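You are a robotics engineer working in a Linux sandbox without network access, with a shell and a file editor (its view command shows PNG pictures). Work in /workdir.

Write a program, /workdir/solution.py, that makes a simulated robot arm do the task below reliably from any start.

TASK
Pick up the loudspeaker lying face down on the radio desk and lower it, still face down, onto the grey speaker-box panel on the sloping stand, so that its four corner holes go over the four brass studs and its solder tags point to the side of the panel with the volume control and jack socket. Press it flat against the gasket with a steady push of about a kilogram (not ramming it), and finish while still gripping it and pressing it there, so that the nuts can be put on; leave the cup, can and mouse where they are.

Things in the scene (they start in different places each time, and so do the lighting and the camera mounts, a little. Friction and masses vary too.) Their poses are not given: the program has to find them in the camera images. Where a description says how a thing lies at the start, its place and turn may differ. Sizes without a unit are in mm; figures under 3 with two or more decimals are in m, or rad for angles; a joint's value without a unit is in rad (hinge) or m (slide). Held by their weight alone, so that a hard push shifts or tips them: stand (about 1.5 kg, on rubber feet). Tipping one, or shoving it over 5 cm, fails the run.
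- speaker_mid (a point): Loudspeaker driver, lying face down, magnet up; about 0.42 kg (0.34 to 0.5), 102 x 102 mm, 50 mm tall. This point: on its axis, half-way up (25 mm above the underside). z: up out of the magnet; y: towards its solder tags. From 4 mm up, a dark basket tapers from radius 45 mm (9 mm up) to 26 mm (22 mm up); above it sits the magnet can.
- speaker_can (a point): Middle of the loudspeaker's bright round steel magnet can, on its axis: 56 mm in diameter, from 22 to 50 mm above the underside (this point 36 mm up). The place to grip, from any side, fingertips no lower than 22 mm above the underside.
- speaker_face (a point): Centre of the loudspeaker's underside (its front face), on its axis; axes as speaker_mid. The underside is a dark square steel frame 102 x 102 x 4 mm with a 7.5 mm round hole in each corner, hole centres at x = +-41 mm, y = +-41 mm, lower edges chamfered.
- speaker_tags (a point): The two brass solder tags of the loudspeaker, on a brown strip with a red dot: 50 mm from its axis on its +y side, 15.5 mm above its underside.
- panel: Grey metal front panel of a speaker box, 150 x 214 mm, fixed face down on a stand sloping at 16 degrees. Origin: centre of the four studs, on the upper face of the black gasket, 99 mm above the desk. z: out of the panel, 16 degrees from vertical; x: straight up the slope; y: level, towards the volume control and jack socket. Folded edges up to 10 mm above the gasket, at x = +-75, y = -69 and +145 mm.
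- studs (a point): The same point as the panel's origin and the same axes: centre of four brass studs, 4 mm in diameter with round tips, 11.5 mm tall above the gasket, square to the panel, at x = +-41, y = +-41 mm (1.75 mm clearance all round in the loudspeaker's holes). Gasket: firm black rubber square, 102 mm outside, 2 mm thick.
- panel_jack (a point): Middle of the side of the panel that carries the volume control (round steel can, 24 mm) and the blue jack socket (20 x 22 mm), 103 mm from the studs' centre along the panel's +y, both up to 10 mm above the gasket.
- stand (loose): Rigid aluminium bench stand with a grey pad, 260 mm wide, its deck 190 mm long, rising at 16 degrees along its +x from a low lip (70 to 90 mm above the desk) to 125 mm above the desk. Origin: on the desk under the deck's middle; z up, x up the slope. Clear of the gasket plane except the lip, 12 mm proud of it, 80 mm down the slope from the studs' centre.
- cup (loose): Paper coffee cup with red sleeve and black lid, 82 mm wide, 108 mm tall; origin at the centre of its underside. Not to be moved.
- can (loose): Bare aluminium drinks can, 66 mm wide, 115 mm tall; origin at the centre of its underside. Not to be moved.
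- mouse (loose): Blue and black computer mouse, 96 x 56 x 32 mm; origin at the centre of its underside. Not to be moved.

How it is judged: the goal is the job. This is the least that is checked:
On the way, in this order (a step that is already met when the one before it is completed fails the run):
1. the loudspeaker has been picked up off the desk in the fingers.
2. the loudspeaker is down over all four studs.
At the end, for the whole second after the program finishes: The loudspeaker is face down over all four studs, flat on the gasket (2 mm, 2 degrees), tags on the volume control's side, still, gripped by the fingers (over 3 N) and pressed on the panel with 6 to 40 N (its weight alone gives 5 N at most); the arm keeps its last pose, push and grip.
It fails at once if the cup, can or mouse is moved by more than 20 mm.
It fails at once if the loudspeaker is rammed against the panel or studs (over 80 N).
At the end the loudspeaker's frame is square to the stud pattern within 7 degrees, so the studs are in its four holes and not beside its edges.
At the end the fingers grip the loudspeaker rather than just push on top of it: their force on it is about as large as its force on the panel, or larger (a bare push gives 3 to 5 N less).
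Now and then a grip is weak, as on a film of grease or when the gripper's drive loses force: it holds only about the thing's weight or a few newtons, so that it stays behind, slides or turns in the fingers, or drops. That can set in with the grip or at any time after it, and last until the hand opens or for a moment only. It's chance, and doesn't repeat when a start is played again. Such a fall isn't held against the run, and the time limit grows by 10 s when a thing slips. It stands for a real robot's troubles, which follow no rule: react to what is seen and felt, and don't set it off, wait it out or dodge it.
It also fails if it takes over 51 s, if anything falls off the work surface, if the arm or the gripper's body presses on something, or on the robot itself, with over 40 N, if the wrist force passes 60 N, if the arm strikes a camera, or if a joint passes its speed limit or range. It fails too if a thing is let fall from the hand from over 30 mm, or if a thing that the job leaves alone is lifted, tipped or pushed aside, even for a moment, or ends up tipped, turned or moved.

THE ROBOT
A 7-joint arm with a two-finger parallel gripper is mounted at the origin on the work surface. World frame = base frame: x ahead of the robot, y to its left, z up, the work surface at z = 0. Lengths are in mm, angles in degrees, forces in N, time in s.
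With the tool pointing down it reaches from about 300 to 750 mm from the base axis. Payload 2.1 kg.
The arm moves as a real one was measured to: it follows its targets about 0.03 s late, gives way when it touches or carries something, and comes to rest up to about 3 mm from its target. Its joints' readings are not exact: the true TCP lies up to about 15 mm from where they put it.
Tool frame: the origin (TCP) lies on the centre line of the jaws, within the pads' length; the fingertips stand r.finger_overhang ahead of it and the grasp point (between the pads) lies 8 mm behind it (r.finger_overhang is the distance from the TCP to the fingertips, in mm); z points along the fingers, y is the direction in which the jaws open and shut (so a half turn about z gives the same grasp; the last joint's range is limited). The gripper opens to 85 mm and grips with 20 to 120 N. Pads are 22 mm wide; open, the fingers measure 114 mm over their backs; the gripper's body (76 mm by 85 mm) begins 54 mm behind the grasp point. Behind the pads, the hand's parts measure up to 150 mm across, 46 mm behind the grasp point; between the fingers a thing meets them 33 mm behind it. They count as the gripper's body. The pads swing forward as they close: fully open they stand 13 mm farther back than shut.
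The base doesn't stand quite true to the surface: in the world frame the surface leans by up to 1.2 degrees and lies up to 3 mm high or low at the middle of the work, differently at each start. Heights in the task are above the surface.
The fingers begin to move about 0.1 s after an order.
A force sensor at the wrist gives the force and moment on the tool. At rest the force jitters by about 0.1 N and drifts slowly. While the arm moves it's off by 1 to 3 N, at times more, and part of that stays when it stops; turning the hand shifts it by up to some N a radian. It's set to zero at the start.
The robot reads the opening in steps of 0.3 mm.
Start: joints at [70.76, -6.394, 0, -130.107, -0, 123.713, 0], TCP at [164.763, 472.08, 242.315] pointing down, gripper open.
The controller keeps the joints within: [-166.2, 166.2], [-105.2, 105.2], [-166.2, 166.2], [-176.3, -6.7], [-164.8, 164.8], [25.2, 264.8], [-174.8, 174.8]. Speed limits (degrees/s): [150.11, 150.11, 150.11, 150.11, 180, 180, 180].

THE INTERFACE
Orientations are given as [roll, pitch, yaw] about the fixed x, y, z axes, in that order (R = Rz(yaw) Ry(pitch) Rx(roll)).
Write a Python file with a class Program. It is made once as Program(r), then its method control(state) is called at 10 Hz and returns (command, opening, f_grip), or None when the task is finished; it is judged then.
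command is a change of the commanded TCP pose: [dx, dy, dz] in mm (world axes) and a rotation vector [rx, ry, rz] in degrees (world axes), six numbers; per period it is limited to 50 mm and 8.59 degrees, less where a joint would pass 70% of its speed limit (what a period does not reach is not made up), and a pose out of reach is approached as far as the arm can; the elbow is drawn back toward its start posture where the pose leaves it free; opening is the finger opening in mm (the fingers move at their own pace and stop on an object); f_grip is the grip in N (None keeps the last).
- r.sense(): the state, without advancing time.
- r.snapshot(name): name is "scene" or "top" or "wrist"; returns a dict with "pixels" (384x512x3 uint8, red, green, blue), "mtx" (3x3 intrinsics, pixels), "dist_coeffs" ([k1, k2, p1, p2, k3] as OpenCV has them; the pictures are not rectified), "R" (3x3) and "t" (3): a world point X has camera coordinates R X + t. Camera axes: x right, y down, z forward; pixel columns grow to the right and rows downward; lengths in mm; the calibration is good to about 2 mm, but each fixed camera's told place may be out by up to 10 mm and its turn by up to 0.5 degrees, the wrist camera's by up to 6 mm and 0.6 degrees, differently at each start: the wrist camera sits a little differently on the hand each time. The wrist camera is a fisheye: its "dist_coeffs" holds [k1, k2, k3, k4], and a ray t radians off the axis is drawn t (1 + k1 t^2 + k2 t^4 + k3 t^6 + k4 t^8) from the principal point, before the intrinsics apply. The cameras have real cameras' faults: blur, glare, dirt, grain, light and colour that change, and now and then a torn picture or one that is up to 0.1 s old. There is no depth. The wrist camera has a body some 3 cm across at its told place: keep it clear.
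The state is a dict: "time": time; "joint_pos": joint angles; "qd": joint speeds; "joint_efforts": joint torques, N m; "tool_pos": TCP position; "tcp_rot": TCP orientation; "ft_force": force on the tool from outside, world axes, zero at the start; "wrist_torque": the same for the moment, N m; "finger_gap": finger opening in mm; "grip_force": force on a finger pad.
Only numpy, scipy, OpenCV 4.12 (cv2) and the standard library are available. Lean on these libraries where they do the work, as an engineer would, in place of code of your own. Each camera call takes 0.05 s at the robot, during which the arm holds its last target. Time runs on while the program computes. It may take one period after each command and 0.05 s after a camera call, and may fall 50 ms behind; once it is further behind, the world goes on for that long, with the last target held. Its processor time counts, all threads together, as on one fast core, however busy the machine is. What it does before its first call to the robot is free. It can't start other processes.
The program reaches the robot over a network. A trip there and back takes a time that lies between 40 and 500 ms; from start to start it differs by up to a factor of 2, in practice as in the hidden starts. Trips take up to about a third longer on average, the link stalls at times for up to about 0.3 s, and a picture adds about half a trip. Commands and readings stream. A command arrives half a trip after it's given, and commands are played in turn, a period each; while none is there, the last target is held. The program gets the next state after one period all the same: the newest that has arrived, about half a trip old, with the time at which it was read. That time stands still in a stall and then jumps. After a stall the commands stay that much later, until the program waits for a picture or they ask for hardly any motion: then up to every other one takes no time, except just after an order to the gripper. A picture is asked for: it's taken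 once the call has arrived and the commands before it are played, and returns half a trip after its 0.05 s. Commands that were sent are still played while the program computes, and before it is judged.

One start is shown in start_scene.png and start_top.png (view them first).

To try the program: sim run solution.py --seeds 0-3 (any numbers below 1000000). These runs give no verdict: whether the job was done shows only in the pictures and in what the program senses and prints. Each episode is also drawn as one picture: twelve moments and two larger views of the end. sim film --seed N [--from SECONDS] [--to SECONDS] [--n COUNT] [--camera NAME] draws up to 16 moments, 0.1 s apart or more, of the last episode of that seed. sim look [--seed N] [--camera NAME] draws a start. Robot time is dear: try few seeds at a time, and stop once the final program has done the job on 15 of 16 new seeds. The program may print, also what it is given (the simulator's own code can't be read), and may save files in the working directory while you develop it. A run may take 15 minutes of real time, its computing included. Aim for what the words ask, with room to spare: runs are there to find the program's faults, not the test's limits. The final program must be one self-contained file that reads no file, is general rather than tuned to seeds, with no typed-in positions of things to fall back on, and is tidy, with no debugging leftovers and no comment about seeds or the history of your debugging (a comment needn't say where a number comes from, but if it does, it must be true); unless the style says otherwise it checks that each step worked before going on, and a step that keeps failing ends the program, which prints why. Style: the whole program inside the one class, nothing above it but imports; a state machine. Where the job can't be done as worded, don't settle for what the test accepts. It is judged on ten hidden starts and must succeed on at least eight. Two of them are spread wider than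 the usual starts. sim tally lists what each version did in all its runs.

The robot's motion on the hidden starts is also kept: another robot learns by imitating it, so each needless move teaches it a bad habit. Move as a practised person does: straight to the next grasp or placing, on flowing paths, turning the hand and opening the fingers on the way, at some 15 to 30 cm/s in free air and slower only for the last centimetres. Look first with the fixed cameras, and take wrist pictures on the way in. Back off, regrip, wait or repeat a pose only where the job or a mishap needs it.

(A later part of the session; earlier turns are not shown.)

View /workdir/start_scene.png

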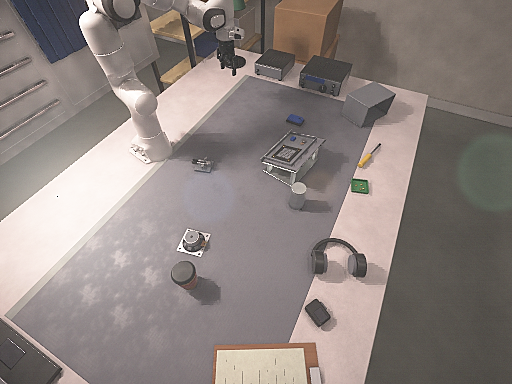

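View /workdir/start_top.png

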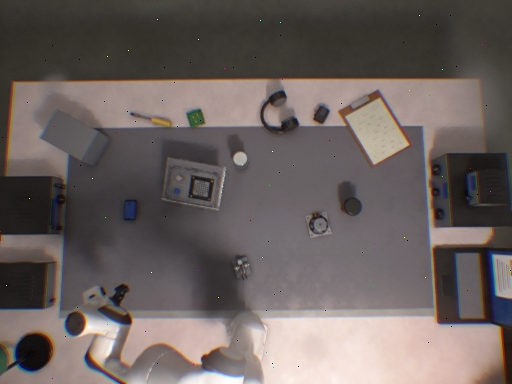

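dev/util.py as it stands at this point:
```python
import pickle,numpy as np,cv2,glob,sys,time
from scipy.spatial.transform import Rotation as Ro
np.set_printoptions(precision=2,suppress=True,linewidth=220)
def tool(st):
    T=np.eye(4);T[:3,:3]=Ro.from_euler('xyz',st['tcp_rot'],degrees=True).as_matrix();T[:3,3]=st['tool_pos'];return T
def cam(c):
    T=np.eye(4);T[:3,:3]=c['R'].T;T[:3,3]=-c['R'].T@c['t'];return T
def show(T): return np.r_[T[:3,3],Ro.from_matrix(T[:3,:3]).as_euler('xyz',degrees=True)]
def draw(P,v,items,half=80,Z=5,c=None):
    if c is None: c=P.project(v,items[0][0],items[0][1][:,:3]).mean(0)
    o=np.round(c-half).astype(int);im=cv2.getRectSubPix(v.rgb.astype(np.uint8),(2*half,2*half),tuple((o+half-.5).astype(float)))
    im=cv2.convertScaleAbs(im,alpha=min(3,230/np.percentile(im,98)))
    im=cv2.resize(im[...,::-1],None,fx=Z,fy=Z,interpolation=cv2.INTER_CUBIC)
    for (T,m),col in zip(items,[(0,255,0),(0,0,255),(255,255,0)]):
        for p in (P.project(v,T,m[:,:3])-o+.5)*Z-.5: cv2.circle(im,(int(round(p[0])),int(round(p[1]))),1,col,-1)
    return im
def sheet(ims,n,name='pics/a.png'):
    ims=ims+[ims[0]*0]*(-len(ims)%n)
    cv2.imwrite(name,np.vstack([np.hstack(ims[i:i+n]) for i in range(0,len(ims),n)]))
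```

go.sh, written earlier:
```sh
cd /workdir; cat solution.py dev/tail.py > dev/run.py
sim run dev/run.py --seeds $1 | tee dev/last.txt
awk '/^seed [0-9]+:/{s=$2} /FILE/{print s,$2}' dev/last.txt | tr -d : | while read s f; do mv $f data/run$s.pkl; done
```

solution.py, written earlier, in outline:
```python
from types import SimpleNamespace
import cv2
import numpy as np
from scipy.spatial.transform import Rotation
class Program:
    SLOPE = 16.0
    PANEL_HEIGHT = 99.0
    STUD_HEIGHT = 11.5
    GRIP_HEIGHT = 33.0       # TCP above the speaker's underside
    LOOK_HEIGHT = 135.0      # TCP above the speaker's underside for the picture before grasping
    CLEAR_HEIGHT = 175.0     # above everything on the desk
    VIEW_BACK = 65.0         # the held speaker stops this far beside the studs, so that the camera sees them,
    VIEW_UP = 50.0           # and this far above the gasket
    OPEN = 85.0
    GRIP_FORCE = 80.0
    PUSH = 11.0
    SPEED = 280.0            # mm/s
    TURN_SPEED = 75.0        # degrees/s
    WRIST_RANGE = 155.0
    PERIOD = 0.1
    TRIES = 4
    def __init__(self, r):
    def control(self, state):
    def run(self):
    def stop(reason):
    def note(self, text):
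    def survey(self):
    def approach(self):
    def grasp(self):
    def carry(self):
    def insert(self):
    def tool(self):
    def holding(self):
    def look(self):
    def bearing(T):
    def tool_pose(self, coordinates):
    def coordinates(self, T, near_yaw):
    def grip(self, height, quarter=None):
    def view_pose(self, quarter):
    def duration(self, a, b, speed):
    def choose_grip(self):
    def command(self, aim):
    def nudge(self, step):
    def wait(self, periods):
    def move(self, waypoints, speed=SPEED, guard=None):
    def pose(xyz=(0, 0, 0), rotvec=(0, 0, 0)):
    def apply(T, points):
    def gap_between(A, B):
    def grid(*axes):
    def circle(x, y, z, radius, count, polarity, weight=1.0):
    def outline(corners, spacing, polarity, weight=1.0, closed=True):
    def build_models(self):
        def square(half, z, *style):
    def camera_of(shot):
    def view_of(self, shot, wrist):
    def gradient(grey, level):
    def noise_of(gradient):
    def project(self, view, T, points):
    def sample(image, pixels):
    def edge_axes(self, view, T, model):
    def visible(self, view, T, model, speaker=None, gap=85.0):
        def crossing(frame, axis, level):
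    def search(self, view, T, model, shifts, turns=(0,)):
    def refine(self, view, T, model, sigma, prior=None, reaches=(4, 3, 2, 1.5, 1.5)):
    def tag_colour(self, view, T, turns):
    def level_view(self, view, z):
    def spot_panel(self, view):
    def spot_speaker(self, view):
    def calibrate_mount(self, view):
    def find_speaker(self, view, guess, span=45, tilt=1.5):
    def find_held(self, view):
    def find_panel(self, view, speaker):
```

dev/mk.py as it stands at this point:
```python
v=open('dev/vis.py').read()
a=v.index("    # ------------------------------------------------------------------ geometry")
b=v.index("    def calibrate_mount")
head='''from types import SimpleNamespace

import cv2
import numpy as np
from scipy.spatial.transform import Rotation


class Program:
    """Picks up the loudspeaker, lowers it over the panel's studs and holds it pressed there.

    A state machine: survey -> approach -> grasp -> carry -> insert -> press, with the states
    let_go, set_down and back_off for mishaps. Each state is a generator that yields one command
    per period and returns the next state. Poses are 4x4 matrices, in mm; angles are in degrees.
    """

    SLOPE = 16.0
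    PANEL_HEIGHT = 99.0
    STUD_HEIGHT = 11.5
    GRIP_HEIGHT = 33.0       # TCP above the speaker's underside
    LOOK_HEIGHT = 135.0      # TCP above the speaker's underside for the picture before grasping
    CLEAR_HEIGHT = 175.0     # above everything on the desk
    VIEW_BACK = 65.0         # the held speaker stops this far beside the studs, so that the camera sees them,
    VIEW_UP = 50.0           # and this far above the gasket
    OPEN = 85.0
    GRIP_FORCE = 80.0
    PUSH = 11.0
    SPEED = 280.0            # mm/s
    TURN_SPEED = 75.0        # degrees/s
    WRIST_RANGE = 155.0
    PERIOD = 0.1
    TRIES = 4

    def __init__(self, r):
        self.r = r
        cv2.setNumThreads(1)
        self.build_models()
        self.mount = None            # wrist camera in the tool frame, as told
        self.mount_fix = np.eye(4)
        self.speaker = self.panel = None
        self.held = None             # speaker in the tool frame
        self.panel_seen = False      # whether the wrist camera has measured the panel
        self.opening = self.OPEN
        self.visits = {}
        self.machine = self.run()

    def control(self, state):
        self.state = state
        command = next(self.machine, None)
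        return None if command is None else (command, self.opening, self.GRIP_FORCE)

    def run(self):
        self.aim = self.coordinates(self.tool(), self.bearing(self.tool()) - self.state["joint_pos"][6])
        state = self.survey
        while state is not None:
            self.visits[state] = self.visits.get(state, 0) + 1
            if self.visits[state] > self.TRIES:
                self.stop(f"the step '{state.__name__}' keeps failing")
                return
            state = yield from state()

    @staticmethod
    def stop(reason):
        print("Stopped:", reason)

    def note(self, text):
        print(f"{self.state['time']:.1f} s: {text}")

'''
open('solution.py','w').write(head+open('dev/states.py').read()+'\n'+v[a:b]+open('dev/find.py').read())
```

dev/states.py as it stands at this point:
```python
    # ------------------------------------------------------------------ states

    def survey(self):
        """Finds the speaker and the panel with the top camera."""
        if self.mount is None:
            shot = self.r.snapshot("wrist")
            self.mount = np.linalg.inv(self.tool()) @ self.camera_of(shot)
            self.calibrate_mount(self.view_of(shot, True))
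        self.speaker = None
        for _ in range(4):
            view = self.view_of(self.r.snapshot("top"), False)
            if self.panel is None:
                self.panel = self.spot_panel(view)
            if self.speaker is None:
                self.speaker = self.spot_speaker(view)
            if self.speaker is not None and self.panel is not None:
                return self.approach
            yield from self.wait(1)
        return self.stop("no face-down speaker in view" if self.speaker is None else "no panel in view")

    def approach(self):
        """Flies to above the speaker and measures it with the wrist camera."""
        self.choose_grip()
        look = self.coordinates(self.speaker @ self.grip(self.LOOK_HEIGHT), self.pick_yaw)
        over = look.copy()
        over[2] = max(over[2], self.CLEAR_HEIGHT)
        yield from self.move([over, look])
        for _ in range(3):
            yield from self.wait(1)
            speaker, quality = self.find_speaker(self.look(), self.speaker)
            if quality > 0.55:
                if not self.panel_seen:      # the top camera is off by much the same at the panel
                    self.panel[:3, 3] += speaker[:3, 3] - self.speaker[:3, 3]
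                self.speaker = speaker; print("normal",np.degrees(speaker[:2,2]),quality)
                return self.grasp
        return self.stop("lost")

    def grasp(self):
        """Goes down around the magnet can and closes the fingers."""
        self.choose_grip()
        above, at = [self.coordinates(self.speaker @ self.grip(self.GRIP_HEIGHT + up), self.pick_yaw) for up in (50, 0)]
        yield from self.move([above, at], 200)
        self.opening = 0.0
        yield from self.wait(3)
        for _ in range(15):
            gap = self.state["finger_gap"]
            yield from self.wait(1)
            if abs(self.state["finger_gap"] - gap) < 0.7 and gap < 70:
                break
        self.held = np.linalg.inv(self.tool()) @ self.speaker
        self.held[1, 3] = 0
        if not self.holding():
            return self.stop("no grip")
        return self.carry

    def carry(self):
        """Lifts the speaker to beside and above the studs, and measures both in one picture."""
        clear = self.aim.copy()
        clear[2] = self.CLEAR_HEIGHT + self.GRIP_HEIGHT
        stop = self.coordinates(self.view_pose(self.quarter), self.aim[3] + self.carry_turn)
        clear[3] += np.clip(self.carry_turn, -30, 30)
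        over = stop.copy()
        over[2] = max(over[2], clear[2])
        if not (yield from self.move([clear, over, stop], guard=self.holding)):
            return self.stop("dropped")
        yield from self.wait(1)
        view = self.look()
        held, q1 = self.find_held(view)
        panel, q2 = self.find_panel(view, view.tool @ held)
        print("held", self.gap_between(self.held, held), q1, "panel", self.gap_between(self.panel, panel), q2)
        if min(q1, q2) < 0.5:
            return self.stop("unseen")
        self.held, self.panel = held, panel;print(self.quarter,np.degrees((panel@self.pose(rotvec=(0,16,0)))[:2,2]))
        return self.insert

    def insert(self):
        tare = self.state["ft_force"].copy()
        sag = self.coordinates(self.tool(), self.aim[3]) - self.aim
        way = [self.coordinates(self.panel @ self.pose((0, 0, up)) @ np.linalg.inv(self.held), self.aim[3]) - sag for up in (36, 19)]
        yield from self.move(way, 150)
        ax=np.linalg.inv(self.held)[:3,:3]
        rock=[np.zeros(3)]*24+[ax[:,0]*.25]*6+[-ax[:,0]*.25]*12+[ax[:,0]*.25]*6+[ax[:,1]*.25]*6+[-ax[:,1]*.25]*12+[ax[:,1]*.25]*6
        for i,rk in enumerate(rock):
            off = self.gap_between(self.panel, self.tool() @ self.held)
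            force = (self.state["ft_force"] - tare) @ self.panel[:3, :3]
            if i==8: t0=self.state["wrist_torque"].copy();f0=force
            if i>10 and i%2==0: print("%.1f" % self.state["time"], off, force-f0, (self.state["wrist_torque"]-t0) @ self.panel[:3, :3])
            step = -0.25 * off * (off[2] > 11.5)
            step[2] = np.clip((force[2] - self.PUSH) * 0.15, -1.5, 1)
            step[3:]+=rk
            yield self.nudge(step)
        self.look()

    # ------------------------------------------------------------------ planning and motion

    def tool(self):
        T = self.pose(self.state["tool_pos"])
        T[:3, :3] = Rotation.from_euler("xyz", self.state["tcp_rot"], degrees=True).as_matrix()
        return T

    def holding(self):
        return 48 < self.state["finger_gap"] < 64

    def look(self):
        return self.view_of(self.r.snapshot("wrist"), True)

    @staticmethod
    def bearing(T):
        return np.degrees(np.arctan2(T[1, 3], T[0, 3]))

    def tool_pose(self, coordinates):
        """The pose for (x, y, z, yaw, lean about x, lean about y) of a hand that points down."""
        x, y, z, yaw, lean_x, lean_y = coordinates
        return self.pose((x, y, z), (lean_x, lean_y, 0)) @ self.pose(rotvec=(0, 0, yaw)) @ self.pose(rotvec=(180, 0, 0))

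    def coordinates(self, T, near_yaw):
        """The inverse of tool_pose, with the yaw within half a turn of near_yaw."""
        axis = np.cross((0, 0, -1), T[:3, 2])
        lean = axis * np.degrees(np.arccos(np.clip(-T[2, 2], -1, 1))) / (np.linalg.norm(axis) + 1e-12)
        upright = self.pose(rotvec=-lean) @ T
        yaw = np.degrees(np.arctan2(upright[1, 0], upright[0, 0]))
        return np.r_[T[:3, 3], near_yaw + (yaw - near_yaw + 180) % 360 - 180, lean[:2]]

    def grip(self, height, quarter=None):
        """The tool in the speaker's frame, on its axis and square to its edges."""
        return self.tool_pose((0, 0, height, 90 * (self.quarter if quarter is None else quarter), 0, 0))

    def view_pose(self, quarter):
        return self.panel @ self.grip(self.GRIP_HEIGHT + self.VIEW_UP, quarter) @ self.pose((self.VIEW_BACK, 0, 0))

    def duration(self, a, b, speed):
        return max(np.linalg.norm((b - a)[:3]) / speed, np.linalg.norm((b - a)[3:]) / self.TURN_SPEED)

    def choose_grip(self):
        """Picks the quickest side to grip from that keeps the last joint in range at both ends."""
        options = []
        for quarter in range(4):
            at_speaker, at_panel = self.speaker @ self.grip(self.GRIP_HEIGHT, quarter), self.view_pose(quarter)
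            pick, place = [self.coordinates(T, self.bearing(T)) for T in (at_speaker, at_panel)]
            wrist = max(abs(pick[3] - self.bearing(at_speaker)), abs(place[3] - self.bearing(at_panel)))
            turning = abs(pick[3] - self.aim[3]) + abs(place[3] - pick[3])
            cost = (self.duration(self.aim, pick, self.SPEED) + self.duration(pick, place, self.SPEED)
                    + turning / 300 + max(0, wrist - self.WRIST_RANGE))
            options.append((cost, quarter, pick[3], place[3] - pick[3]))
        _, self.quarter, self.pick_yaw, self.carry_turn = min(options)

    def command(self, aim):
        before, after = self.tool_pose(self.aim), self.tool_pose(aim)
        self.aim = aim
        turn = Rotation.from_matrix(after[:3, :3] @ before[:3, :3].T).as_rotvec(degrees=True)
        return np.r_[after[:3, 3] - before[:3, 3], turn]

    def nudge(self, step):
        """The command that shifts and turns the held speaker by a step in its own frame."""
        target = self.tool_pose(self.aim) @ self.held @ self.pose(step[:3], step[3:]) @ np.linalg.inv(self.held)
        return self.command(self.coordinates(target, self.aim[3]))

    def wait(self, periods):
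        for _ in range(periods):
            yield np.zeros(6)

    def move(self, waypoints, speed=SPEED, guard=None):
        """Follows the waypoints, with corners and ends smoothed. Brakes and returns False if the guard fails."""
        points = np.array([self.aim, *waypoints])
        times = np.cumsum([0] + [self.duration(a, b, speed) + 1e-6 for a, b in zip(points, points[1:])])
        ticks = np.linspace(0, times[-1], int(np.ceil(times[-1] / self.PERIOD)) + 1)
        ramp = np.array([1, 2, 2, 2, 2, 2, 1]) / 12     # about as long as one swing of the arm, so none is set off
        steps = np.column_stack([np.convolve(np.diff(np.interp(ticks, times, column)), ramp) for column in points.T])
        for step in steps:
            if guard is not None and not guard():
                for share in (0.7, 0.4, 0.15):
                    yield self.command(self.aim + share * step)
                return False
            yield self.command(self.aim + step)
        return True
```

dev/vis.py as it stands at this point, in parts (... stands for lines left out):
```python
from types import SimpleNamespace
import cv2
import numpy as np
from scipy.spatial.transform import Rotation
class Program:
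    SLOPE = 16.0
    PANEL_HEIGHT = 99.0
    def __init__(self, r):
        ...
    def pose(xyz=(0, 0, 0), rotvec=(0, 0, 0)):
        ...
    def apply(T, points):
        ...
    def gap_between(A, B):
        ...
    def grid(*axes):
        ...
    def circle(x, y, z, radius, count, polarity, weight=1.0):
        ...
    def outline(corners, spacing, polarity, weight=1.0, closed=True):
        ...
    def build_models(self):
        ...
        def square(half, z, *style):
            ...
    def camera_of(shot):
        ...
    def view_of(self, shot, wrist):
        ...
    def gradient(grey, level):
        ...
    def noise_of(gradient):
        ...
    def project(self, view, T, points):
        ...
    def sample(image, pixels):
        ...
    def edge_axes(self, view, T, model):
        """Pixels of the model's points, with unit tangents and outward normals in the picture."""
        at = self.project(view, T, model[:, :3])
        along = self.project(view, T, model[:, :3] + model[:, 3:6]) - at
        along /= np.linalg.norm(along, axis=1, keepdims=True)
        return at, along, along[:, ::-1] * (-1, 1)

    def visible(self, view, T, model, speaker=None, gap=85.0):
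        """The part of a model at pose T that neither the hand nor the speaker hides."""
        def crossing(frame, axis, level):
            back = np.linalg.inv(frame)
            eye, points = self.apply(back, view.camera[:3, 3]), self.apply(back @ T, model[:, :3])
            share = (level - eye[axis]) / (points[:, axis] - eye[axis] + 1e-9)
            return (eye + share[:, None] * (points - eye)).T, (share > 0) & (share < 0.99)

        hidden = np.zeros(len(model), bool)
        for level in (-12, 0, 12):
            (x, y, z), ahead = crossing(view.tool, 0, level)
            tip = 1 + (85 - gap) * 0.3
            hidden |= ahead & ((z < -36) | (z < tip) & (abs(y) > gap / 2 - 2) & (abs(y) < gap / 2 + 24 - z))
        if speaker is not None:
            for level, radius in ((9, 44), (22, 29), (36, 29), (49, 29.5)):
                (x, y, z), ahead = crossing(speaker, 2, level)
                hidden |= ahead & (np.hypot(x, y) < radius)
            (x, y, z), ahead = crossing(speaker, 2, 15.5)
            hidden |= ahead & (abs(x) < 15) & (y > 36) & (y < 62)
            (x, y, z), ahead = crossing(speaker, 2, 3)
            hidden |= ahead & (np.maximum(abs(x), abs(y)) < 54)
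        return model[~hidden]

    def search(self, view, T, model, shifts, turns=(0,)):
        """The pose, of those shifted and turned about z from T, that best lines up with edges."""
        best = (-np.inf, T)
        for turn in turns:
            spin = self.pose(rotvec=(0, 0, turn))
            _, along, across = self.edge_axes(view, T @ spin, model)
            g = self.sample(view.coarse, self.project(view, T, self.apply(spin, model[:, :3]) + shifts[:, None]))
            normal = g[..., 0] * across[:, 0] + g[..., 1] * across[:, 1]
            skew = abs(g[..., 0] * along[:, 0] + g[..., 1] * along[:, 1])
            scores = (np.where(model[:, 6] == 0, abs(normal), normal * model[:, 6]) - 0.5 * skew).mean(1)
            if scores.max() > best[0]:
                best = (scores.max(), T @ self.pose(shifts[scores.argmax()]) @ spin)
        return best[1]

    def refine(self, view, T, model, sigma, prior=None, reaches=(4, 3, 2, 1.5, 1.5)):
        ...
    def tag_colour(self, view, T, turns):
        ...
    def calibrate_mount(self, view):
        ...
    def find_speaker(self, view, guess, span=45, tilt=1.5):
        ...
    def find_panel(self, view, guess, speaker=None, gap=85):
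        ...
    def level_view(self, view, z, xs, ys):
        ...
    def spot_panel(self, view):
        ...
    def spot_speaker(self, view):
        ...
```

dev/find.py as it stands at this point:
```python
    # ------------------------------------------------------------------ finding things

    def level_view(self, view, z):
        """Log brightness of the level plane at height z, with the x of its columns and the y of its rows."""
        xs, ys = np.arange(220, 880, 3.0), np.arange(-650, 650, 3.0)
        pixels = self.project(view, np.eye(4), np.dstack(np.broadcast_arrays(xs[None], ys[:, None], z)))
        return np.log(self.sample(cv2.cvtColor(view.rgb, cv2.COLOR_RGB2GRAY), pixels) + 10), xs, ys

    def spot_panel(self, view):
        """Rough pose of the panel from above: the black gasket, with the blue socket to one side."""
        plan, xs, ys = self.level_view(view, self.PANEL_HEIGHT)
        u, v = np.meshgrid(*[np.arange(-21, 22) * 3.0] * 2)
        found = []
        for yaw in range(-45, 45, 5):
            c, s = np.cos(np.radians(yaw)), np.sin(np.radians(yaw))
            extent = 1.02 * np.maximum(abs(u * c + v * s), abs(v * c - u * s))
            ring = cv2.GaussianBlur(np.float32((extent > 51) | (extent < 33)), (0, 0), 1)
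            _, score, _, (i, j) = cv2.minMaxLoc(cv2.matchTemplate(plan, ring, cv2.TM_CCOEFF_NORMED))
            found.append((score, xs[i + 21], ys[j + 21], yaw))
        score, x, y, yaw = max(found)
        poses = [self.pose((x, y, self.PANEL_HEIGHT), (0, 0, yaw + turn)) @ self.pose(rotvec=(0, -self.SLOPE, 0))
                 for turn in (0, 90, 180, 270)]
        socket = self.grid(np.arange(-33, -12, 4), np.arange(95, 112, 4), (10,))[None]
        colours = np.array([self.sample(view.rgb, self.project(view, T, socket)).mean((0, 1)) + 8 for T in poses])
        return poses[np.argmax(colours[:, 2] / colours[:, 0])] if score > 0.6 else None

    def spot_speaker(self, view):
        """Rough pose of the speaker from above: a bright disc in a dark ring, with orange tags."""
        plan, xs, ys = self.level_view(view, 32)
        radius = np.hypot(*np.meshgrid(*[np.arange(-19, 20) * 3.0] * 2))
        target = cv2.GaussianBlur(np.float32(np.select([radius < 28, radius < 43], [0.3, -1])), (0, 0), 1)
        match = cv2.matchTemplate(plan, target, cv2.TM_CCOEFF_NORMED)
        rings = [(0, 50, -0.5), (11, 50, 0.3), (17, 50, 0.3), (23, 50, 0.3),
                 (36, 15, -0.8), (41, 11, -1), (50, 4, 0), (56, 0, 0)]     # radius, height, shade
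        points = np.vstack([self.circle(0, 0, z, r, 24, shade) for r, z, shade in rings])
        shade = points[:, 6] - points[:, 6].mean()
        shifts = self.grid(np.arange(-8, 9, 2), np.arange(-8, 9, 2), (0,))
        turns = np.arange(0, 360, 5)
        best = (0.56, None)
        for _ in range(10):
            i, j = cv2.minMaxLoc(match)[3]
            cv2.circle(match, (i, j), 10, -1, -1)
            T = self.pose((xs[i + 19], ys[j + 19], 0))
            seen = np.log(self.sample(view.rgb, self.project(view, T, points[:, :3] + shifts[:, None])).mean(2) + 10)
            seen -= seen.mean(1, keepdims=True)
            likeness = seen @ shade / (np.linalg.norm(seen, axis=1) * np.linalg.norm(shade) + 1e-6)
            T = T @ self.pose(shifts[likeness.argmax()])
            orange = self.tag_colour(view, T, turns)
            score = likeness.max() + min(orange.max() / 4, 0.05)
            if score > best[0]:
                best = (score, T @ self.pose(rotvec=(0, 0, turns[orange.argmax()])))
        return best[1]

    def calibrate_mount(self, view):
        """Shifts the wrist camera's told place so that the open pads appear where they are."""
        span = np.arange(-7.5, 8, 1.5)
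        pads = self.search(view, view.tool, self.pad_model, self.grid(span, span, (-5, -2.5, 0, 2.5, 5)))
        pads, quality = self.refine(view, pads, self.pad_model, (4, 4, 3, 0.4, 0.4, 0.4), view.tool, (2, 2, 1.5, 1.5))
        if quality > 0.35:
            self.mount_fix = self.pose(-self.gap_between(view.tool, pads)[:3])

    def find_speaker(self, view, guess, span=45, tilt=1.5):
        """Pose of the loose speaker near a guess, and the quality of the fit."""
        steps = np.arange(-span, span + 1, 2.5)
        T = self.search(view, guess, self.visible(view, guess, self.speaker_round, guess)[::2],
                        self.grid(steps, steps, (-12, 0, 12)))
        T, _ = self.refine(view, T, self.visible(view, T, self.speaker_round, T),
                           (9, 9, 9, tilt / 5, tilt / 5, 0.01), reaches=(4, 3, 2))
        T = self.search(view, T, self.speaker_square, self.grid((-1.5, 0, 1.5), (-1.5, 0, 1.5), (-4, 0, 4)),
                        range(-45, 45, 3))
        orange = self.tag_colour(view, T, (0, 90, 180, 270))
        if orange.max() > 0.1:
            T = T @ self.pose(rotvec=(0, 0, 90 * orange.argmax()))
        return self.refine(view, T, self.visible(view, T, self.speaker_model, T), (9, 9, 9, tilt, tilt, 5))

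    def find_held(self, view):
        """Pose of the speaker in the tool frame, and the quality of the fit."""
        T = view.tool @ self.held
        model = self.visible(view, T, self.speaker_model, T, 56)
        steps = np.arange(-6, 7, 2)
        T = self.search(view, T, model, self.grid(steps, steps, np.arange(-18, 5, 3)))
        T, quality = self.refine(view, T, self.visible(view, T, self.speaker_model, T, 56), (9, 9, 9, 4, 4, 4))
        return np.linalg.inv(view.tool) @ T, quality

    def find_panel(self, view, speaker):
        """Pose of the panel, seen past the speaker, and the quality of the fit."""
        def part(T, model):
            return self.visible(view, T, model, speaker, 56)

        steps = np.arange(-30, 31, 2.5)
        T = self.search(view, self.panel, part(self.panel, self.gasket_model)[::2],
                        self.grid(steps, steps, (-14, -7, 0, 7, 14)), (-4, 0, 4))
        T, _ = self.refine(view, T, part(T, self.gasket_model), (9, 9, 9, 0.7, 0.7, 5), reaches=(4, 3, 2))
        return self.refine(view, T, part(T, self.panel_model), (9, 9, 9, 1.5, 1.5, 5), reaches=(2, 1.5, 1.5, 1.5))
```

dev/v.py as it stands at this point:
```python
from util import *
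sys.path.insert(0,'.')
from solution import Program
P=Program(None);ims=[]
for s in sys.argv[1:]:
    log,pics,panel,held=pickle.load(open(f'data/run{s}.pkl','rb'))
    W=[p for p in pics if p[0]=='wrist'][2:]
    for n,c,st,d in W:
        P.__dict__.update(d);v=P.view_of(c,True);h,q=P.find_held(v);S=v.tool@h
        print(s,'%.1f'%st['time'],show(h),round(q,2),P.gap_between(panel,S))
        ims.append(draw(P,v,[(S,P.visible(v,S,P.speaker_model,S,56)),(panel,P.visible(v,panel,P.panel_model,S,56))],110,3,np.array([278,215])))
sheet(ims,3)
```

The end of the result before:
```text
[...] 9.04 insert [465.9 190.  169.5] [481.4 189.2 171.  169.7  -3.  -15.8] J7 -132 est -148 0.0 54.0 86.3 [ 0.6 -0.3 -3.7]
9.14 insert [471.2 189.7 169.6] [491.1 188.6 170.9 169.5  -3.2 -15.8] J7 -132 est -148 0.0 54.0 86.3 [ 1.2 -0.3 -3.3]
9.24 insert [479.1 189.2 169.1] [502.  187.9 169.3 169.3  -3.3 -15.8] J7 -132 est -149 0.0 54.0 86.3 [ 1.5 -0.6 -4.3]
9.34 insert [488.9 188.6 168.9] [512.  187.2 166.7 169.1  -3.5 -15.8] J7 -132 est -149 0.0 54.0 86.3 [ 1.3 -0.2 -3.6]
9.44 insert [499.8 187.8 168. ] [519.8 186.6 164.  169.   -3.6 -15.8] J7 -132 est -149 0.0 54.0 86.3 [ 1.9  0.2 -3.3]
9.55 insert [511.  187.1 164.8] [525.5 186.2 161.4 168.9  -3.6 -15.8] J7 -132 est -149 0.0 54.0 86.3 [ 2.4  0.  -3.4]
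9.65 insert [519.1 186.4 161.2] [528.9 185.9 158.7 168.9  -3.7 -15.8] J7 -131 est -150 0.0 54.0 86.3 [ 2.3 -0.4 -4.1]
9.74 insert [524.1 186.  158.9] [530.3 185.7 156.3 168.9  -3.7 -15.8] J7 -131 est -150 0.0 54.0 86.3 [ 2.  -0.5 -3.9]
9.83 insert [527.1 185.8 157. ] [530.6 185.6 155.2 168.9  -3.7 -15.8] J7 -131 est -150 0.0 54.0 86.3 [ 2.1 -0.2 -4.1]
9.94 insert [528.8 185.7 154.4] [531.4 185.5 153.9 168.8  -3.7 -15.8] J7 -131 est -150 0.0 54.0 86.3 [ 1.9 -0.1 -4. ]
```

```bash
cd /workdir; python3 - <<'E'
s=open('dev/states.py').read()
b=s.index("    # ------------------------------------------------------------------ planning")
new='''    # ------------------------------------------------------------------ states

    def survey(self):
        """Finds the speaker and the panel with the top camera."""
        self.speaker = None
        for _ in range(4):
            view = self.view_of(self.r.snapshot("top"), False)
            if self.panel is None:
                self.panel = self.spot_panel(view)
            if self.speaker is None:
                self.speaker = self.spot_speaker(view)
            if self.speaker is not None and self.panel is not None:
                break
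            yield from self.wait(1)
        else:
            return self.stop("no face-down speaker in view" if self.speaker is None else "no panel in view")
        if self.mount is None:
            shot = self.r.snapshot("wrist")
            self.mount = np.linalg.inv(self.tool()) @ self.camera_of(shot)
            self.calibrate_mount(self.view_of(shot, True))
        self.speaker = self.resting_poses(self.speaker, 0)[0]
        return self.approach

    def approach(self):
        """Flies to above the speaker and measures it with the wrist camera."""
        self.choose_grip(self.WRIST_RANGE)
        stop = self.coordinates(self.speaker @ self.grip(self.LOOK_HEIGHT), self.pick_yaw)
        yield from self.move([self.raised(stop, self.CLEAR_HEIGHT), stop])
        first = self.visits[self.approach] == 1
        for attempt in range(3):
            yield from self.wait(1)
            speaker, quality = self.find_speaker(self.look(), self.speaker, 45, tilted=attempt > 0 or not first)
            if quality > self.GOOD_FIT:
                if first:       # the top camera is off by much the same at the panel, which stands on the same desk
                    self.panel[:3, 3] += speaker[:3, 3] - self.speaker[:3, 3]
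                    self.panel[:3, :3] = self.pose(rotvec=self.lean(speaker[:3, 2]))[:3, :3] @ self.panel[:3, :3]
                self.speaker = speaker
                return self.grasp
        self.note("the wrist camera does not see the speaker where it was expected")
        return self.back_off

    def grasp(self):
        """Goes down around the magnet can and closes the fingers."""
        self.choose_grip(self.WRIST_RANGE + 10)
        self.opening = self.READY
        yield from self.move([self.coordinates(self.speaker @ self.grip(self.GRIP_HEIGHT + up), self.pick_yaw)
                              for up in (60, 0)], 200)
        self.opening = 0.0
        for _ in range(20):
            yield from self.wait(1)
            if self.state["grip_force"] > self.WEAK_GRIP:
                break
            if self.state["finger_gap"] > 60:
                self.tare = self.wrench() - (0, 0, self.WEIGHT, 0, 0, 0)
        if not self.firm():
            self.note("no firm grip")
            return self.let_go
        self.held = np.linalg.inv(self.tool()) @ self.speaker
        self.held[1, 3] = 0
        self.picked_at = self.aim.copy()
        return self.press if self.seated(self.speaker) else self.carry

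    def carry(self):
        """Lifts the speaker to beside and above the studs, and measures both in one picture."""
        stop = self.coordinates(self.view_pose(self.quarter), self.place_yaw)
        free = self.coordinates(self.tool_pose(self.aim) @ self.pose((0, 0, -25)), self.aim[3])
        height = self.CLEAR_HEIGHT + 25
        clear = self.raised(free, height)
        clear[3] += np.clip(stop[3] - clear[3], -30, 30) * (clear[2] - free[2]) / height
        if not (yield from self.move([free, clear, self.raised(stop, height), stop], guard=self.firm)):
            self.note("the grip gave way")
            return self.set_down if self.holding() else self.let_go
        for _ in range(3):
            yield from self.wait(2)
            view = self.look()
            if not self.holding():
                self.note("the speaker has dropped")
                return self.let_go
            held, held_quality = self.find_held(view)
            panel, panel_quality = self.find_panel(view, view.tool @ held)
            if min(held_quality, panel_quality) > self.GOOD_FIT:
                break
        else:
            self.note("cannot see both the speaker in the fingers and the panel")
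            return self.set_down
        slip = self.gap_between(self.held, held)
        self.held, self.panel = held, panel
        if np.linalg.norm(slip[3:5]) > 6 or held[2, 3] > self.GRIP_HEIGHT + 12:
            self.note("the speaker has slipped in the fingers")
            return self.set_down
        return self.insert

    def insert(self):
        """Lines the holes up with the studs and lowers the speaker slowly over them."""
        sag = self.coordinates(self.tool(), self.aim[3]) - self.aim
        way = [self.coordinates(self.panel @ self.pose((0, 0, up)) @ np.linalg.inv(self.held), self.aim[3]) - sag
               for up in (38, 18)]
        yield from self.move(way, 170, self.holding)
        yield from self.settle()
        self.tare = self.wrench()
        aimed = self.offset()[2]
        for _ in range(50):
            if not self.holding():
                self.note("the speaker has dropped")
                return self.let_go
            offset, push = self.offset(), self.contact()[2]
            step = np.zeros(6)
            if offset[2] > self.STUD_HEIGHT + 1.5:
                self.tare += 0.3 * (self.wrench() - self.tare) * (abs(push) < 2)
            if offset[2] < 2.5 or push > self.PUSH:
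                break
            if offset[2] > self.STUD_HEIGHT:
                step[:] = np.clip(-0.2 * offset, -0.35, 0.35)
            astray = offset[2] > self.STUD_HEIGHT and np.linalg.norm(offset[:2]) > 1.2
            step[2] = -np.clip(0.4 * (aimed + 1), 0.3, 0.6 if astray else 1.5)
            aimed += step[2]
            yield self.nudge(step)
        return self.press

    def press(self):
        """Builds up the push, levels the frame by feel, and checks the result with a picture."""
        levelling, steady, time = 12, 0, None
        for _ in range(50):
            contact, height = self.contact(), self.offset()[2]
            if steady >= 3 or height < -3.5 or not self.firm():
                break
            step = np.zeros(6)
            if self.state["time"] != time:      # no step on a reading that stands still in a stall
                time = self.state["time"]
                step[2] = np.clip(0.06 * (contact[2] - self.PUSH), -0.6, 1.0)
                edge = contact[3:5] / (0.051 * max(contact[2], 1))     # 1 when only an edge of the frame bears
                if levelling and height < 4 and contact[2] > 5 and abs(edge).max() > 0.5:
                    step[3:5] = 0.1 * np.clip(edge, -1, 1)
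                    levelling -= 1
                steady = steady + 1 if abs(contact[2] - self.PUSH) < 1.5 and not step[3:].any() else 0
            yield self.nudge(step)
        for _ in range(3):
            view = self.look()
            held, quality = self.find_held(view)
            if quality > self.GOOD_FIT:
                break
            yield from self.wait(1)
        slid = abs(held[2, 3] - self.held[2, 3]) > 2.5
        self.held, self.speaker = held, view.tool @ held
        if slid or quality <= self.GOOD_FIT or not self.firm():
            self.note("the grip gave way under the push")
            return self.let_go
        if not self.seated(self.speaker):
            self.note("the speaker is not down over the studs")
            return self.carry
        if not 8 < self.contact()[2] < 16:
            self.note("the push is not steady")
            return self.press
        self.note(f"seated on the gasket and pressed with {self.contact()[2]:.1f} N")
        return None

    def set_down(self):
        """Puts a badly held speaker back where it was picked up, until it touches."""
        above = self.picked_at + (0, 0, 25, 0, 0, 0)
        way = [above]
        if np.linalg.norm((self.aim - above)[:2]) > 25:
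            height = self.CLEAR_HEIGHT + 35
            way = [self.raised(self.aim, height), self.raised(above, height), above]
        if (yield from self.move(way, guard=self.holding)):
            yield from self.settle()
            rest = self.state["ft_force"][2]
            yield from self.move([self.picked_at], 20, lambda: self.state["ft_force"][2] < rest + 6)
        return self.let_go

    def let_go(self):
        """Opens the empty or unloaded hand, rises, and looks for the speaker below."""
        lost_at = self.tool() @ self.pose((0, 0, self.GRIP_HEIGHT))
        self.opening = self.OPEN
        for _ in range(15):
            yield from self.wait(1)
            if self.state["finger_gap"] > 65:
                break
        guesses = self.resting_poses(lost_at, 70)
        rise = max(self.LOOK_HEIGHT - self.gap_between(guesses[0], self.tool_pose(self.aim))[2], 0)
        yield from self.move([self.coordinates(self.tool_pose(self.aim) @ self.pose((0, 0, -rise)), self.aim[3])])
        for span in (45, 140):
            yield from self.wait(2)
            view = self.look()
            for guess in guesses:
                speaker, quality = self.find_speaker(view, guess, span, tilted=True)
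                if quality > self.GOOD_FIT:
                    self.speaker = speaker
                    below = self.gap_between(speaker, view.tool)
                    return self.grasp if np.linalg.norm(below[:2]) < 40 and below[2] < 170 else self.approach
        return self.back_off

    def back_off(self):
        """Takes the arm out of the top camera's way."""
        self.opening = self.OPEN
        yield from self.move([self.raised(self.aim, self.home[2]), self.home])
        return self.survey

'''
s=new+s[b:]
s=s.replace('''    def look(self):
        return self.view_of(self.r.snapshot("wrist"), True)
''','''    def firm(self):
        return self.holding() and self.state["grip_force"] > self.WEAK_GRIP

    def wrench(self):
        """Force on the tool, and its moment about the middle of the held speaker's face, in world axes."""
        force = self.state["ft_force"]
        return np.r_[force, self.state["wrist_torque"] - np.cross(self.SENSOR_ARM * self.tool()[:3, 2], force)]

    def contact(self):
        """Force and moment of the panel on the speaker, in the panel's axes."""
        return ((self.wrench() - self.tare).reshape(2, 3) @ self.panel[:3, :3]).ravel()

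    def offset(self):
        return self.gap_between(self.panel, self.tool() @ self.held)

    def seated(self, speaker):
        return bool(np.all(abs(self.gap_between(self.panel, speaker)) < (4, 4, 3.5, 3, 3, 3.5)))

    def resting_poses(self, near, margin):
        """How the speaker may lie under a pose: on the stand, if that is within a margin, or on the desk."""
        yaw = np.degrees(np.arctan2(near[1, 0], near[0, 0]))
        on_desk = self.pose((*near[:2, 3], 0), (0, 0, yaw))
        x, y, _ = self.gap_between(self.panel, self.pose((*near[:2, 3], self.panel[2, 3])))[:3]
        if abs(x) > 95 + margin or abs(y - 38) > 130 + margin:
            return [on_desk]
        panel_yaw = np.degrees(np.arctan2(self.panel[1, 0], self.panel[0, 0]))
        return [self.panel @ self.pose((x, y, 5), (0, 0, yaw - panel_yaw)), on_desk]

    def look(self):
        """A wrist picture. Also takes up any part of the commanded motion that the arm could not follow."""
        shot = self.r.snapshot("wrist")
        self.state = self.r.sense()
        reached = self.coordinates(self.tool(), self.aim[3])
        if abs(reached - self.aim).max() > 12:
            self.aim = reached
        return self.view_of(shot, True)

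    @staticmethod
    def raised(coordinates, height):
        return np.r_[coordinates[:2], max(coordinates[2], height), coordinates[3:]]

    @staticmethod
    def lean(up):
        """The rotation vector that tips the vertical over to a direction."""
        axis = np.cross((0, 0, 1), up)
        return axis * np.degrees(np.arccos(np.clip(up[2], -1, 1))) / (np.linalg.norm(axis) + 1e-12)
''')
s=s.replace('''        axis = np.cross((0, 0, -1), T[:3, 2])
        lean = axis * np.degrees(np.arccos(np.clip(-T[2, 2], -1, 1))) / (np.linalg.norm(axis) + 1e-12)
''','''        lean = self.lean(-T[:3, 2])
''')
s=s.replace("def choose_grip(self):","def choose_grip(self, wrist_range):").replace("wrist - self.WRIST_RANGE","wrist - wrist_range").replace("pick[3], place[3] - pick[3]))","pick[3], place[3]))").replace("self.carry_turn = min","self.place_yaw = min")
s=s.replace('''    def move(self,''','''    def settle(self):
        """Waits for the readings to catch up with the commands."""
        for _ in range(10):
            before = self.state
            yield from self.wait(1)
            moved = np.linalg.norm(self.state["tool_pos"] - before["tool_pos"])
            if self.state["time"] > before["time"] and moved < 2 and np.linalg.norm(self.state["tool_pos"] - self.aim[:3]) < 6:
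                return

    def move(self,''')
open('dev/states.py','w').write(s)

m=open('dev/mk.py').read()
m=m.replace("    OPEN = 85.0\n    GRIP_FORCE = 80.0\n","    OPEN = 85.0\n    READY = 76.0             # opening on the way down to the can\n    GRIP_FORCE = 80.0\n    WEAK_GRIP = 30.0\n    WEIGHT = 4.1\n").replace("WRIST_RANGE = 155.0","WRIST_RANGE = 140.0      # of the last joint, as planned\n    SENSOR_ARM = 0.33        # m from the force sensor to the held speaker's face\n    GOOD_FIT = 0.55          # share of a model's edges that must be met").replace("TRIES = 4","TRIES = 5")
m=m.replace("        self.panel_seen = False      # whether the wrist camera has measured the panel\n","        self.tare = np.zeros(6)      # the wrench with the speaker hanging free\n")
m=m.replace("        state = self.survey\n","        self.home = self.aim.copy()\n        state = self.survey\n").replace("VIEW_BACK = 65.0","VIEW_BACK = 62.0").replace("VIEW_UP = 50.0","VIEW_UP = 54.0")
open('dev/mk.py','w').write(m)

v=open('dev/vis.py').read()
v=v.replace('''turns=(0,)):
        """The pose, of those shifted and turned about z from T, that best lines up with edges."""''','''turns=((0, 0, 0),), pivot=0):
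        """The pose that best lines up with edges, of T shifted and turned about a height on its axis."""''').replace('''            spin = self.pose(rotvec=(0, 0, turn))
''','''            spin = self.pose((0, 0, pivot), turn) @ self.pose((0, 0, -pivot))
''')
open('dev/vis.py','w').write(v)
f=open('dev/find.py').read()
f=f[:f.index("    def find_speaker")]+'''    def find_speaker(self, view, guess, span, tilted):
        """Pose of the loose speaker within a span of a guess, and the quality of the fit."""
        def part(T, model):
            return self.visible(view, T, model, T, self.state["finger_gap"])

        rings = self.visible(view, guess, self.speaker_round, guess, None)[::2]
        steps = np.arange(-span, span + 1, 2.5 if span < 60 else 3)
        T = self.search(view, guess, rings, self.grid(steps, steps, (-12, 0, 12)))
        tilt = 5 if tilted else 1.5
        if tilted:
            steps, angles = np.arange(-9, 10, 3), np.arange(-18, 19, 6)
            T = self.search(view, T, part(T, self.speaker_round), self.grid(steps, steps, (-8, 0, 8)),
                            self.grid(angles, angles, (0,)), 25)
        T, _ = self.refine(view, T, part(T, self.speaker_round), (9, 9, 9, tilt / 3, tilt / 3, 0.01), reaches=(4, 3, 2))
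        T = self.search(view, T, self.speaker_square, self.grid((-1.5, 0, 1.5), (-1.5, 0, 1.5), (-4, 0, 4)),
                        self.grid((0,), (0,), range(-45, 45, 3)))
        orange = self.tag_colour(view, T, (0, 90, 180, 270))
        T = T @ self.pose(rotvec=(0, 0, 90 * orange.argmax()))
        T, quality = self.refine(view, T, part(T, self.speaker_model), (9, 9, 9, tilt, tilt, 5))
        return T, quality if orange.max() > 0.08 else 0.0

    def find_held(self, view):
        """Pose of the speaker in the tool frame, and the quality of the fit."""
        def part(T):
            return self.visible(view, T, self.speaker_model, T, self.CAN_WIDTH)

        start = view.tool @ self.held
        steps = np.arange(-4, 5, 2)
        shifts = self.grid(steps, steps, np.arange(-18, 13, 3))
        for angles in ((0,), range(-24, 25, 4)):       # a weak grip lets it swing about the line between the pads
            T = self.search(view, start, part(start), shifts, np.outer(angles, self.held[1, :3]), 38)
            T, quality = self.refine(view, T, part(T), (9, 9, 9, 4, 4, 4))
            if quality > self.GOOD_FIT + 0.1:
                break
        return np.linalg.inv(view.tool) @ T, quality

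    def find_panel(self, view, speaker):
        """Pose of the panel, seen past the speaker, and the quality of the fit."""
        def part(T, model):
            return self.visible(view, T, model, speaker, self.CAN_WIDTH)

        steps = np.arange(-30, 31, 2.5)
        T = self.search(view, self.panel, part(self.panel, self.gasket_model)[::2],
                        self.grid(steps, steps, (-14, -7, 0, 7, 14)), self.grid((0,), (0,), (-4, 0, 4)))
        T, _ = self.refine(view, T, part(T, self.gasket_model), (9, 9, 9, 0.3, 0.3, 5), reaches=(4, 3, 2))
        return self.refine(view, T, part(T, self.panel_model), (9, 9, 9, 0.3, 0.3, 5), reaches=(2, 1.5, 1.5, 1.5))
'''
open('dev/find.py','w').write(f)
v=open('dev/vis.py').read()
v=v.replace("speaker=None, gap=85.0):","speaker, gap):").replace("for level in (-12, 0, 12):\n            (x, y, z), ahead = crossing(view.tool","for level in (-12, 0, 12) if gap else ():\n            (x, y, z), ahead = crossing(view.tool")
v=v.replace("that neither the hand nor the speaker hides","that neither the speaker nor the hand (unless gap is None) hides")
a=v.index("        if speaker is not None:");b=v.index("        return model[~hidden]")
v=v[:a]+''.join(l[4:] for l in v[a:b].splitlines(True)[1:])+v[b:]
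open('dev/vis.py','w').write(v)
m=open('dev/mk.py').read().replace("    STUD_HEIGHT = 11.5\n","    STUD_HEIGHT = 11.5\n    CAN_WIDTH = 56.0\n");open('dev/mk.py','w').write(m)
E
python3 dev/mk.py
cat > dev/t4.py <<'E'
from util import *
sys.path.insert(0,'.')
from solution import Program
P=Program(None)
for s in range(5):
    log,pics,panel,held=pickle.load(open(f'data/run{s}.pkl','rb'))
    W=[p for p in pics if p[0]=='wrist'][1:]
    n,c,st,d=W[0];P.__dict__.update(d);P.state=st;v=P.view_of(c,True)
    for sp,ti in((45,False),(45,True),(140,True)):
        t=time.time();T,q=P.find_speaker(v,P.speaker,sp,ti);print(s,show(T),round(q,2),round(time.time()-t,2))
    n,c,st,d=W[1];P.__dict__.update(d);v=P.view_of(c,True);t=time.time();h,q=P.find_held(v)
    P.panel[:3,:3]=P.pose(rotvec=P.lean(T[:3,2]))[:3,:3]@P.panel[:3,:3]
    p,q=P.find_panel(v,v.tool@h);print('   prior',P.gap_between(panel,P.panel)[3:5],'fit',P.gap_between(panel,p),q,time.time()-t)
E
python3 dev/t4.py
```

```text
0 [ 660.65 -132.57   10.05   -0.38   -0.52   -0.49] 0.94 0.05
0 [ 660.65 -132.57   10.05   -0.38   -0.54   -0.48] 0.94 0.11
0 [ 660.7  -132.57    9.98   -0.38   -0.55   -0.5 ] 0.94 0.22
   prior [-1.02  1.16] fit [ 0.05  0.07  0.03 -0.67  0.83  0.03] 1.0 0.06613683700561523
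1 [ 618.34  185.36    7.43   -0.24    0.18 -139.74] 0.0 0.04
1 [ 618.33  185.35    7.33   -0.31    0.16 -139.76] 0.0 0.1
1 [ 618.33  185.35    7.33   -0.32    0.16 -139.76] 0.0 0.2
   prior [-0.5   0.37] fit [ 0.02  0.02 -0.09 -0.31  0.22  0.01] 1.0 0.059842586517333984
2 [ 604.85 -143.64    4.58   -0.59    0.45  156.49] 0.92 0.05
2 [ 604.86 -143.63    4.56   -0.61    0.46  156.48] 0.93 0.08
2 [ 604.84 -143.64    4.52   -0.55    0.45  156.48] 0.93 0.16
   prior [0.46 1.36] fit [ 0.08 -0.01  0.09  0.36  0.86 -0.01] 1.0 0.05899500846862793
3 [574.66 254.86   5.42  -1.39   1.7  146.86] 0.86 0.04
3 [574.7  254.85   5.23  -1.32   1.81 146.82] 0.86 0.09
3 [574.72 254.88   5.39  -1.47   1.77 146.81] 0.86 0.16
   prior [ 0.8  -0.61] fit [-0.06 -0.04 -0.19  0.54 -0.46 -0.  ] 1.0 0.04547858238220215
4 [ 613.85 -103.61    9.96    0.17   -0.53  -91.99] 0.93 0.03
4 [ 613.86 -103.61   10.01    0.17   -0.51  -92.  ] 0.92 0.06
4 [ 613.85 -103.61    9.99    0.17   -0.52  -91.99] 0.93 0.13
   prior [ 0.11 -0.68] fit [-0.03 -0.   -0.14  0.03 -0.48  0.  ] 1.0 0.04562997817993164
```

```bash
cd /workdir; python3 - <<'E'
f=open('dev/find.py').read()
f=f.replace('''        T = T @ self.pose(rotvec=(0, 0, 90 * orange.argmax()))
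        T, quality = self.refine(view, T, part(T, self.speaker_model), (9, 9, 9, tilt, tilt, 5))
        return T, quality if orange.max() > 0.08 else 0.0
''','''        x, y = self.gap_between(T, view.camera)[:2]
        orange[np.argmin([y, -x, -y, x])] += 0.1       # unseen tags are behind the can
        orange[0] += 0 if tilted else 0.12             # or else where the top camera saw them
        T = T @ self.pose(rotvec=(0, 0, 90 * orange.argmax()))
        return self.refine(view, T, part(T, self.speaker_model), (9, 9, 9, tilt, tilt, 5))
''').replace("0.3, 0.3, 5","0.45, 0.45, 5")
open('dev/find.py','w').write(f)
E
python3 dev/mk.py; python3 dev/t4.py | grep -A3 "^1" | head -4
cat >> dev/tail.py <<'E'
    def find_speaker(s,*a,**k):
        T,q=Base.find_speaker(s,*a,**k);print('  spk %.1f'%s.state['time'],T[:3,3],s.gap_between(a[1],T),round(q,2));return T,q
    def find_held(s,v):
        T,q=Base.find_held(s,v);print('  held %.1f'%s.state['time'],s.gap_between(s.held,T),round(q,2),'off',s.gap_between(s.panel,v.tool@T),'contact',s.contact());return T,q
    def find_panel(s,*a):
        T,q=Base.find_panel(s,*a);print('  panel',s.gap_between(s.panel,T),round(q,2),'quarter',s.quarter);return T,q
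E
bash dev/go.sh 5-12 | grep -v FILE
```

```text
1 [ 618.34  185.36    7.43   -0.24    0.18 -139.74] 0.86 0.04
1 [ 618.33  185.35    7.33   -0.31    0.16 -139.76] 0.86 0.08
1 [ 618.33  185.35    7.33   -0.32    0.16 -139.76] 0.86 0.15
   prior [-0.5   0.37] fit [ 0.01  0.01 -0.06 -0.17  0.12  0.01] 1.0 0.04408740997314453
seed 5: ran (13.63 s, 0.16 s of it while the program computed)
  peaks (forces smoothed over 0.04 s; joint_speed as a share of its limit): {'wrist_N': 10.79, 'joint_speed': 0.27}
  printed:
      spk 3.1 [558.68 325.21  13.68] [ 4.06 -2.72 13.68 -0.25 -1.35  1.61] 0.89
      held 8.1 [-0.08  0.02  0.7  -0.28  0.61  0.32] 0.78 off [58.35  1.5  51.16 -0.23  1.04  0.29] contact [ 0.19  0.14 -1.01  0.04  0.35 -0.05]
      panel [  1.42  -5.46 -11.78   0.33  -0.4    4.1 ] 1.0 quarter 0
      held 12.3 [-0.47 -0.14 -0.31 -0.22  0.91 -0.22] 0.82 off [ 0.01 -0.32  0.36  0.03  0.92 -0.21] contact [-2.9   0.96 10.8  -0.02  0.15  0.01]
    12.3 s: seated on the gasket and pressed with 10.8 N
seed 6: ran (16.18 s)
  peaks (forces smoothed over 0.04 s; joint_speed as a share of its limit): {'wrist_N': 11.33, 'joint_speed': 0.27}
  printed:
      spk 4.3 [ 621.81 -176.67    8.8 ] [-3.55  9.15  8.8  -0.01 -0.75 -3.38] 0.92
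      held 9.2 [-0.34 -0.37  1.4  -0.54 -0.02  0.04] 0.88 off [-1.54 60.28 51.85 -0.72  0.13 -0.03] contact [-1.11  1.6   0.79 -0.52 -0.05  0.07]
      panel [ 1.48  2.17  3.12  0.33 -0.21 -3.09] 1.0 quarter 1
      held 14.9 [-0.14 -0.21  0.12 -0.23  0.22  0.03] 0.85 off [-0.43 -0.   -0.05 -0.59 -0.12  0.02] contact [-2.29 -1.15  8.99 -0.06  0.12 -0.01]
    14.9 s: seated on the gasket and pressed with 9.0 N
seed 7: ran (13.77 s)
  peaks (forces smoothed over 0.04 s; joint_speed as a share of its limit): {'wrist_N': 10.79, 'joint_speed': 0.32}
  printed:
      spk 2.9 [605.32 336.85  15.98] [ 3.05 -7.35 15.98 -1.66 -0.78 -1.75] 0.9
      held 8.0 [-0.43  0.03  1.21 -0.18  0.27  0.17] 0.73 off [58.57  1.65 50.76  0.06  0.6   0.21] contact [ 0.23 -0.8   0.01  0.37  0.35 -0.01]
      panel [-3.78 -5.62 -9.43 -0.28 -0.41  3.09] 1.0 quarter 0
      held 12.4 [-0.58 -0.02 -0.57 -0.07  0.96 -0.15] 0.84 off [-0.16 -0.03  0.69  0.08  0.93 -0.12] contact [-3.5   0.9  10.78 -0.13 -0.1  -0.06]
    12.4 s: seated on the gasket and pressed with 10.8 N
seed 8: ran (15.68 s)
  peaks (forces smoothed over 0.04 s; joint_speed as a share of its limit): {'wrist_N': 12.56, 'joint_speed': 0.28}
  printed:
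      spk 4.3 [ 602.91 -186.      7.24] [ 3.36  6.74  7.24 -0.2  -0.39  5.81] 0.93
      held 8.8 [-0.16 -0.09  1.8  -0.58 -0.09  0.23] 0.87 off [-2.   60.67 52.2  -0.62  0.28  0.14] contact [ 0.97 -0.46  0.09  0.13  0.56 -0.01]
      panel [-1.98  2.51  1.22  0.22  0.09 -1.47] 1.0 quarter 1
      held 14.4 [-0.04 -0.44  0.16 -0.47  0.06 -0.16] 0.91 off [ 0.02  0.07  0.17 -0.87 -0.3  -0.16] contact [-2.33  0.13  8.81 -0.24  0.26 -0.1 ]
    14.4 s: seated on the gasket and pressed with 8.8 N
seed 9: ran (18.61 s, 0.12 s of it while the program computed)
  peaks (forces smoothed over 0.04 s; joint_speed as a share of its limit): {'wrist_N': 10.78, 'joint_speed': 0.61}
  printed:
      spk 3.4 [678.13 207.54   4.72] [ 3.44 -1.85  4.72 -0.04 -0.1  -0.03] 0.89
    5.7 s: the grip gave way
      spk 7.5 [679.14 209.33   4.61] [ -0.42   1.53   4.61  -0.16  -0.14 -96.84] 0.89
      held 12.5 [-0.4  -0.71  1.09  0.02  0.45  0.05] 0.88 off [-2.54 62.64 52.05  0.01  0.77 -0.01] contact [ 1.15  0.36 -0.73 -0.27  0.85  0.02]
      panel [ 2.16 -7.75  5.57 -0.15  0.08  3.59] 1.0 quarter 1
      held 17.3 [-0.12 -0.13 -0.4  -0.44  0.05  0.05] 0.89 off [-0.    0.14 -1.34 -0.73  0.15  0.05] contact [-4.05  2.92 11.54 -0.2   0.01 -0.1 ]
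    17.3 s: seated on the gasket and pressed with 11.5 N
seed 10: ran (14.66 s, 0.05 s of it while the program computed)
  peaks (forces smoothed over 0.04 s; joint_speed as a share of its limit): {'wrist_N': 10.49, 'joint_speed': 0.26}
  printed:
      spk 4.3 [ 555.85 -207.07    8.27] [11.53 -1.12  8.27 -0.25  0.01  7.21] 0.94
      held 8.9 [-0.07 -0.09 -0.06 -0.43 -0.52  0.06] 0.83 off [-1.76 61.09 51.87 -0.42 -0.23 -0.01] contact [ 0.22  0.12  0.12 -0.    0.34  0.04]
      panel [-3.5   1.72  3.59  0.53 -0.07  0.44] 1.0 quarter 1
      held 13.3 [-0.02 -0.06 -0.42 -0.52 -0.1  -0.16] 0.86 off [-0.08  0.15 -0.28 -0.53 -0.62 -0.14] contact [-3.67 -1.5  10.78 -0.03 -0.01 -0.08]
    13.3 s: seated on the gasket and pressed with 10.8 N
seed 11: ran (14.6 s, 0.21 s of it while the program computed)
  peaks (forces smoothed over 0.04 s; joint_speed as a share of its limit): {'wrist_N': 10.65, 'joint_speed': 0.64}
  printed:
      spk 4.1 [ 521.42 -102.63    1.71] [  4.72 -18.89   1.71  -0.96   0.64   3.16] 0.96
      held 8.3 [-0.83  0.08  1.95 -0.29  0.52  0.12] 0.87 off [58.34 -0.69 52.55 -0.12  0.85  0.07] contact [-0.98  0.23 -0.44  0.01 -0.04 -0.01]
      panel [-2.56  3.6  -0.64  0.15 -0.69 -2.94] 1.0 quarter 0
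      held 13.3 [-0.35  0.08 -0.19  0.08  0.64  0.02] 0.82 off [-0.08  0.1   0.48  0.27  0.95  0.  ] contact [-2.66 -2.01 10.9  -0.05  0.17  0.06]
    13.3 s: seated on the gasket and pressed with 10.9 N
seed 12: ran (13.87 s)
  peaks (forces smoothed over 0.04 s; joint_speed as a share of its limit): {'wrist_N': 10.73, 'joint_speed': 0.57}
  printed:
      spk 3.5 [681.38 216.58   6.88] [-1.61  7.08  6.88  0.94  1.27  2.54] 0.94
      held 8.4 [-0.92 -1.24  1.75  0.26  0.12  0.01] 0.85 off [-3.13 61.59 51.49  0.23  0.39 -0.02] contact [-0.72 -0.49 -0.74  0.07  0.17 -0.04]
      panel [ 2.69 -1.    4.19  0.13 -0.25  1.28] 1.0 quarter 1
      held 12.5 [ 0.03 -0.21 -0.23 -0.48 -0.22 -0.03] 0.91 off [ 0.01  0.22 -0.23 -0.41 -0.39 -0.02] contact [-4.11  1.34 11.55 -0.06  0.05  0.01]
    12.5 s: seated on the gasket and pressed with 11.6 N
seed 5 drawn, picture: /workdir/pics/film_37_5.png
seed 6 drawn, picture: /workdir/pics/film_37_6.png
seed 7 drawn, picture: /workdir/pics/film_37_7.png
seed 8 drawn, picture: /workdir/pics/film_37_8.png
seed 9 drawn, picture: /workdir/pics/film_37_9.png
seed 10 drawn, picture: /workdir/pics/film_37_10.png
seed 11 drawn, picture: /workdir/pics/film_37_11.png
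seed 12 drawn, picture: /workdir/pics/film_37_12.png
8 run
```

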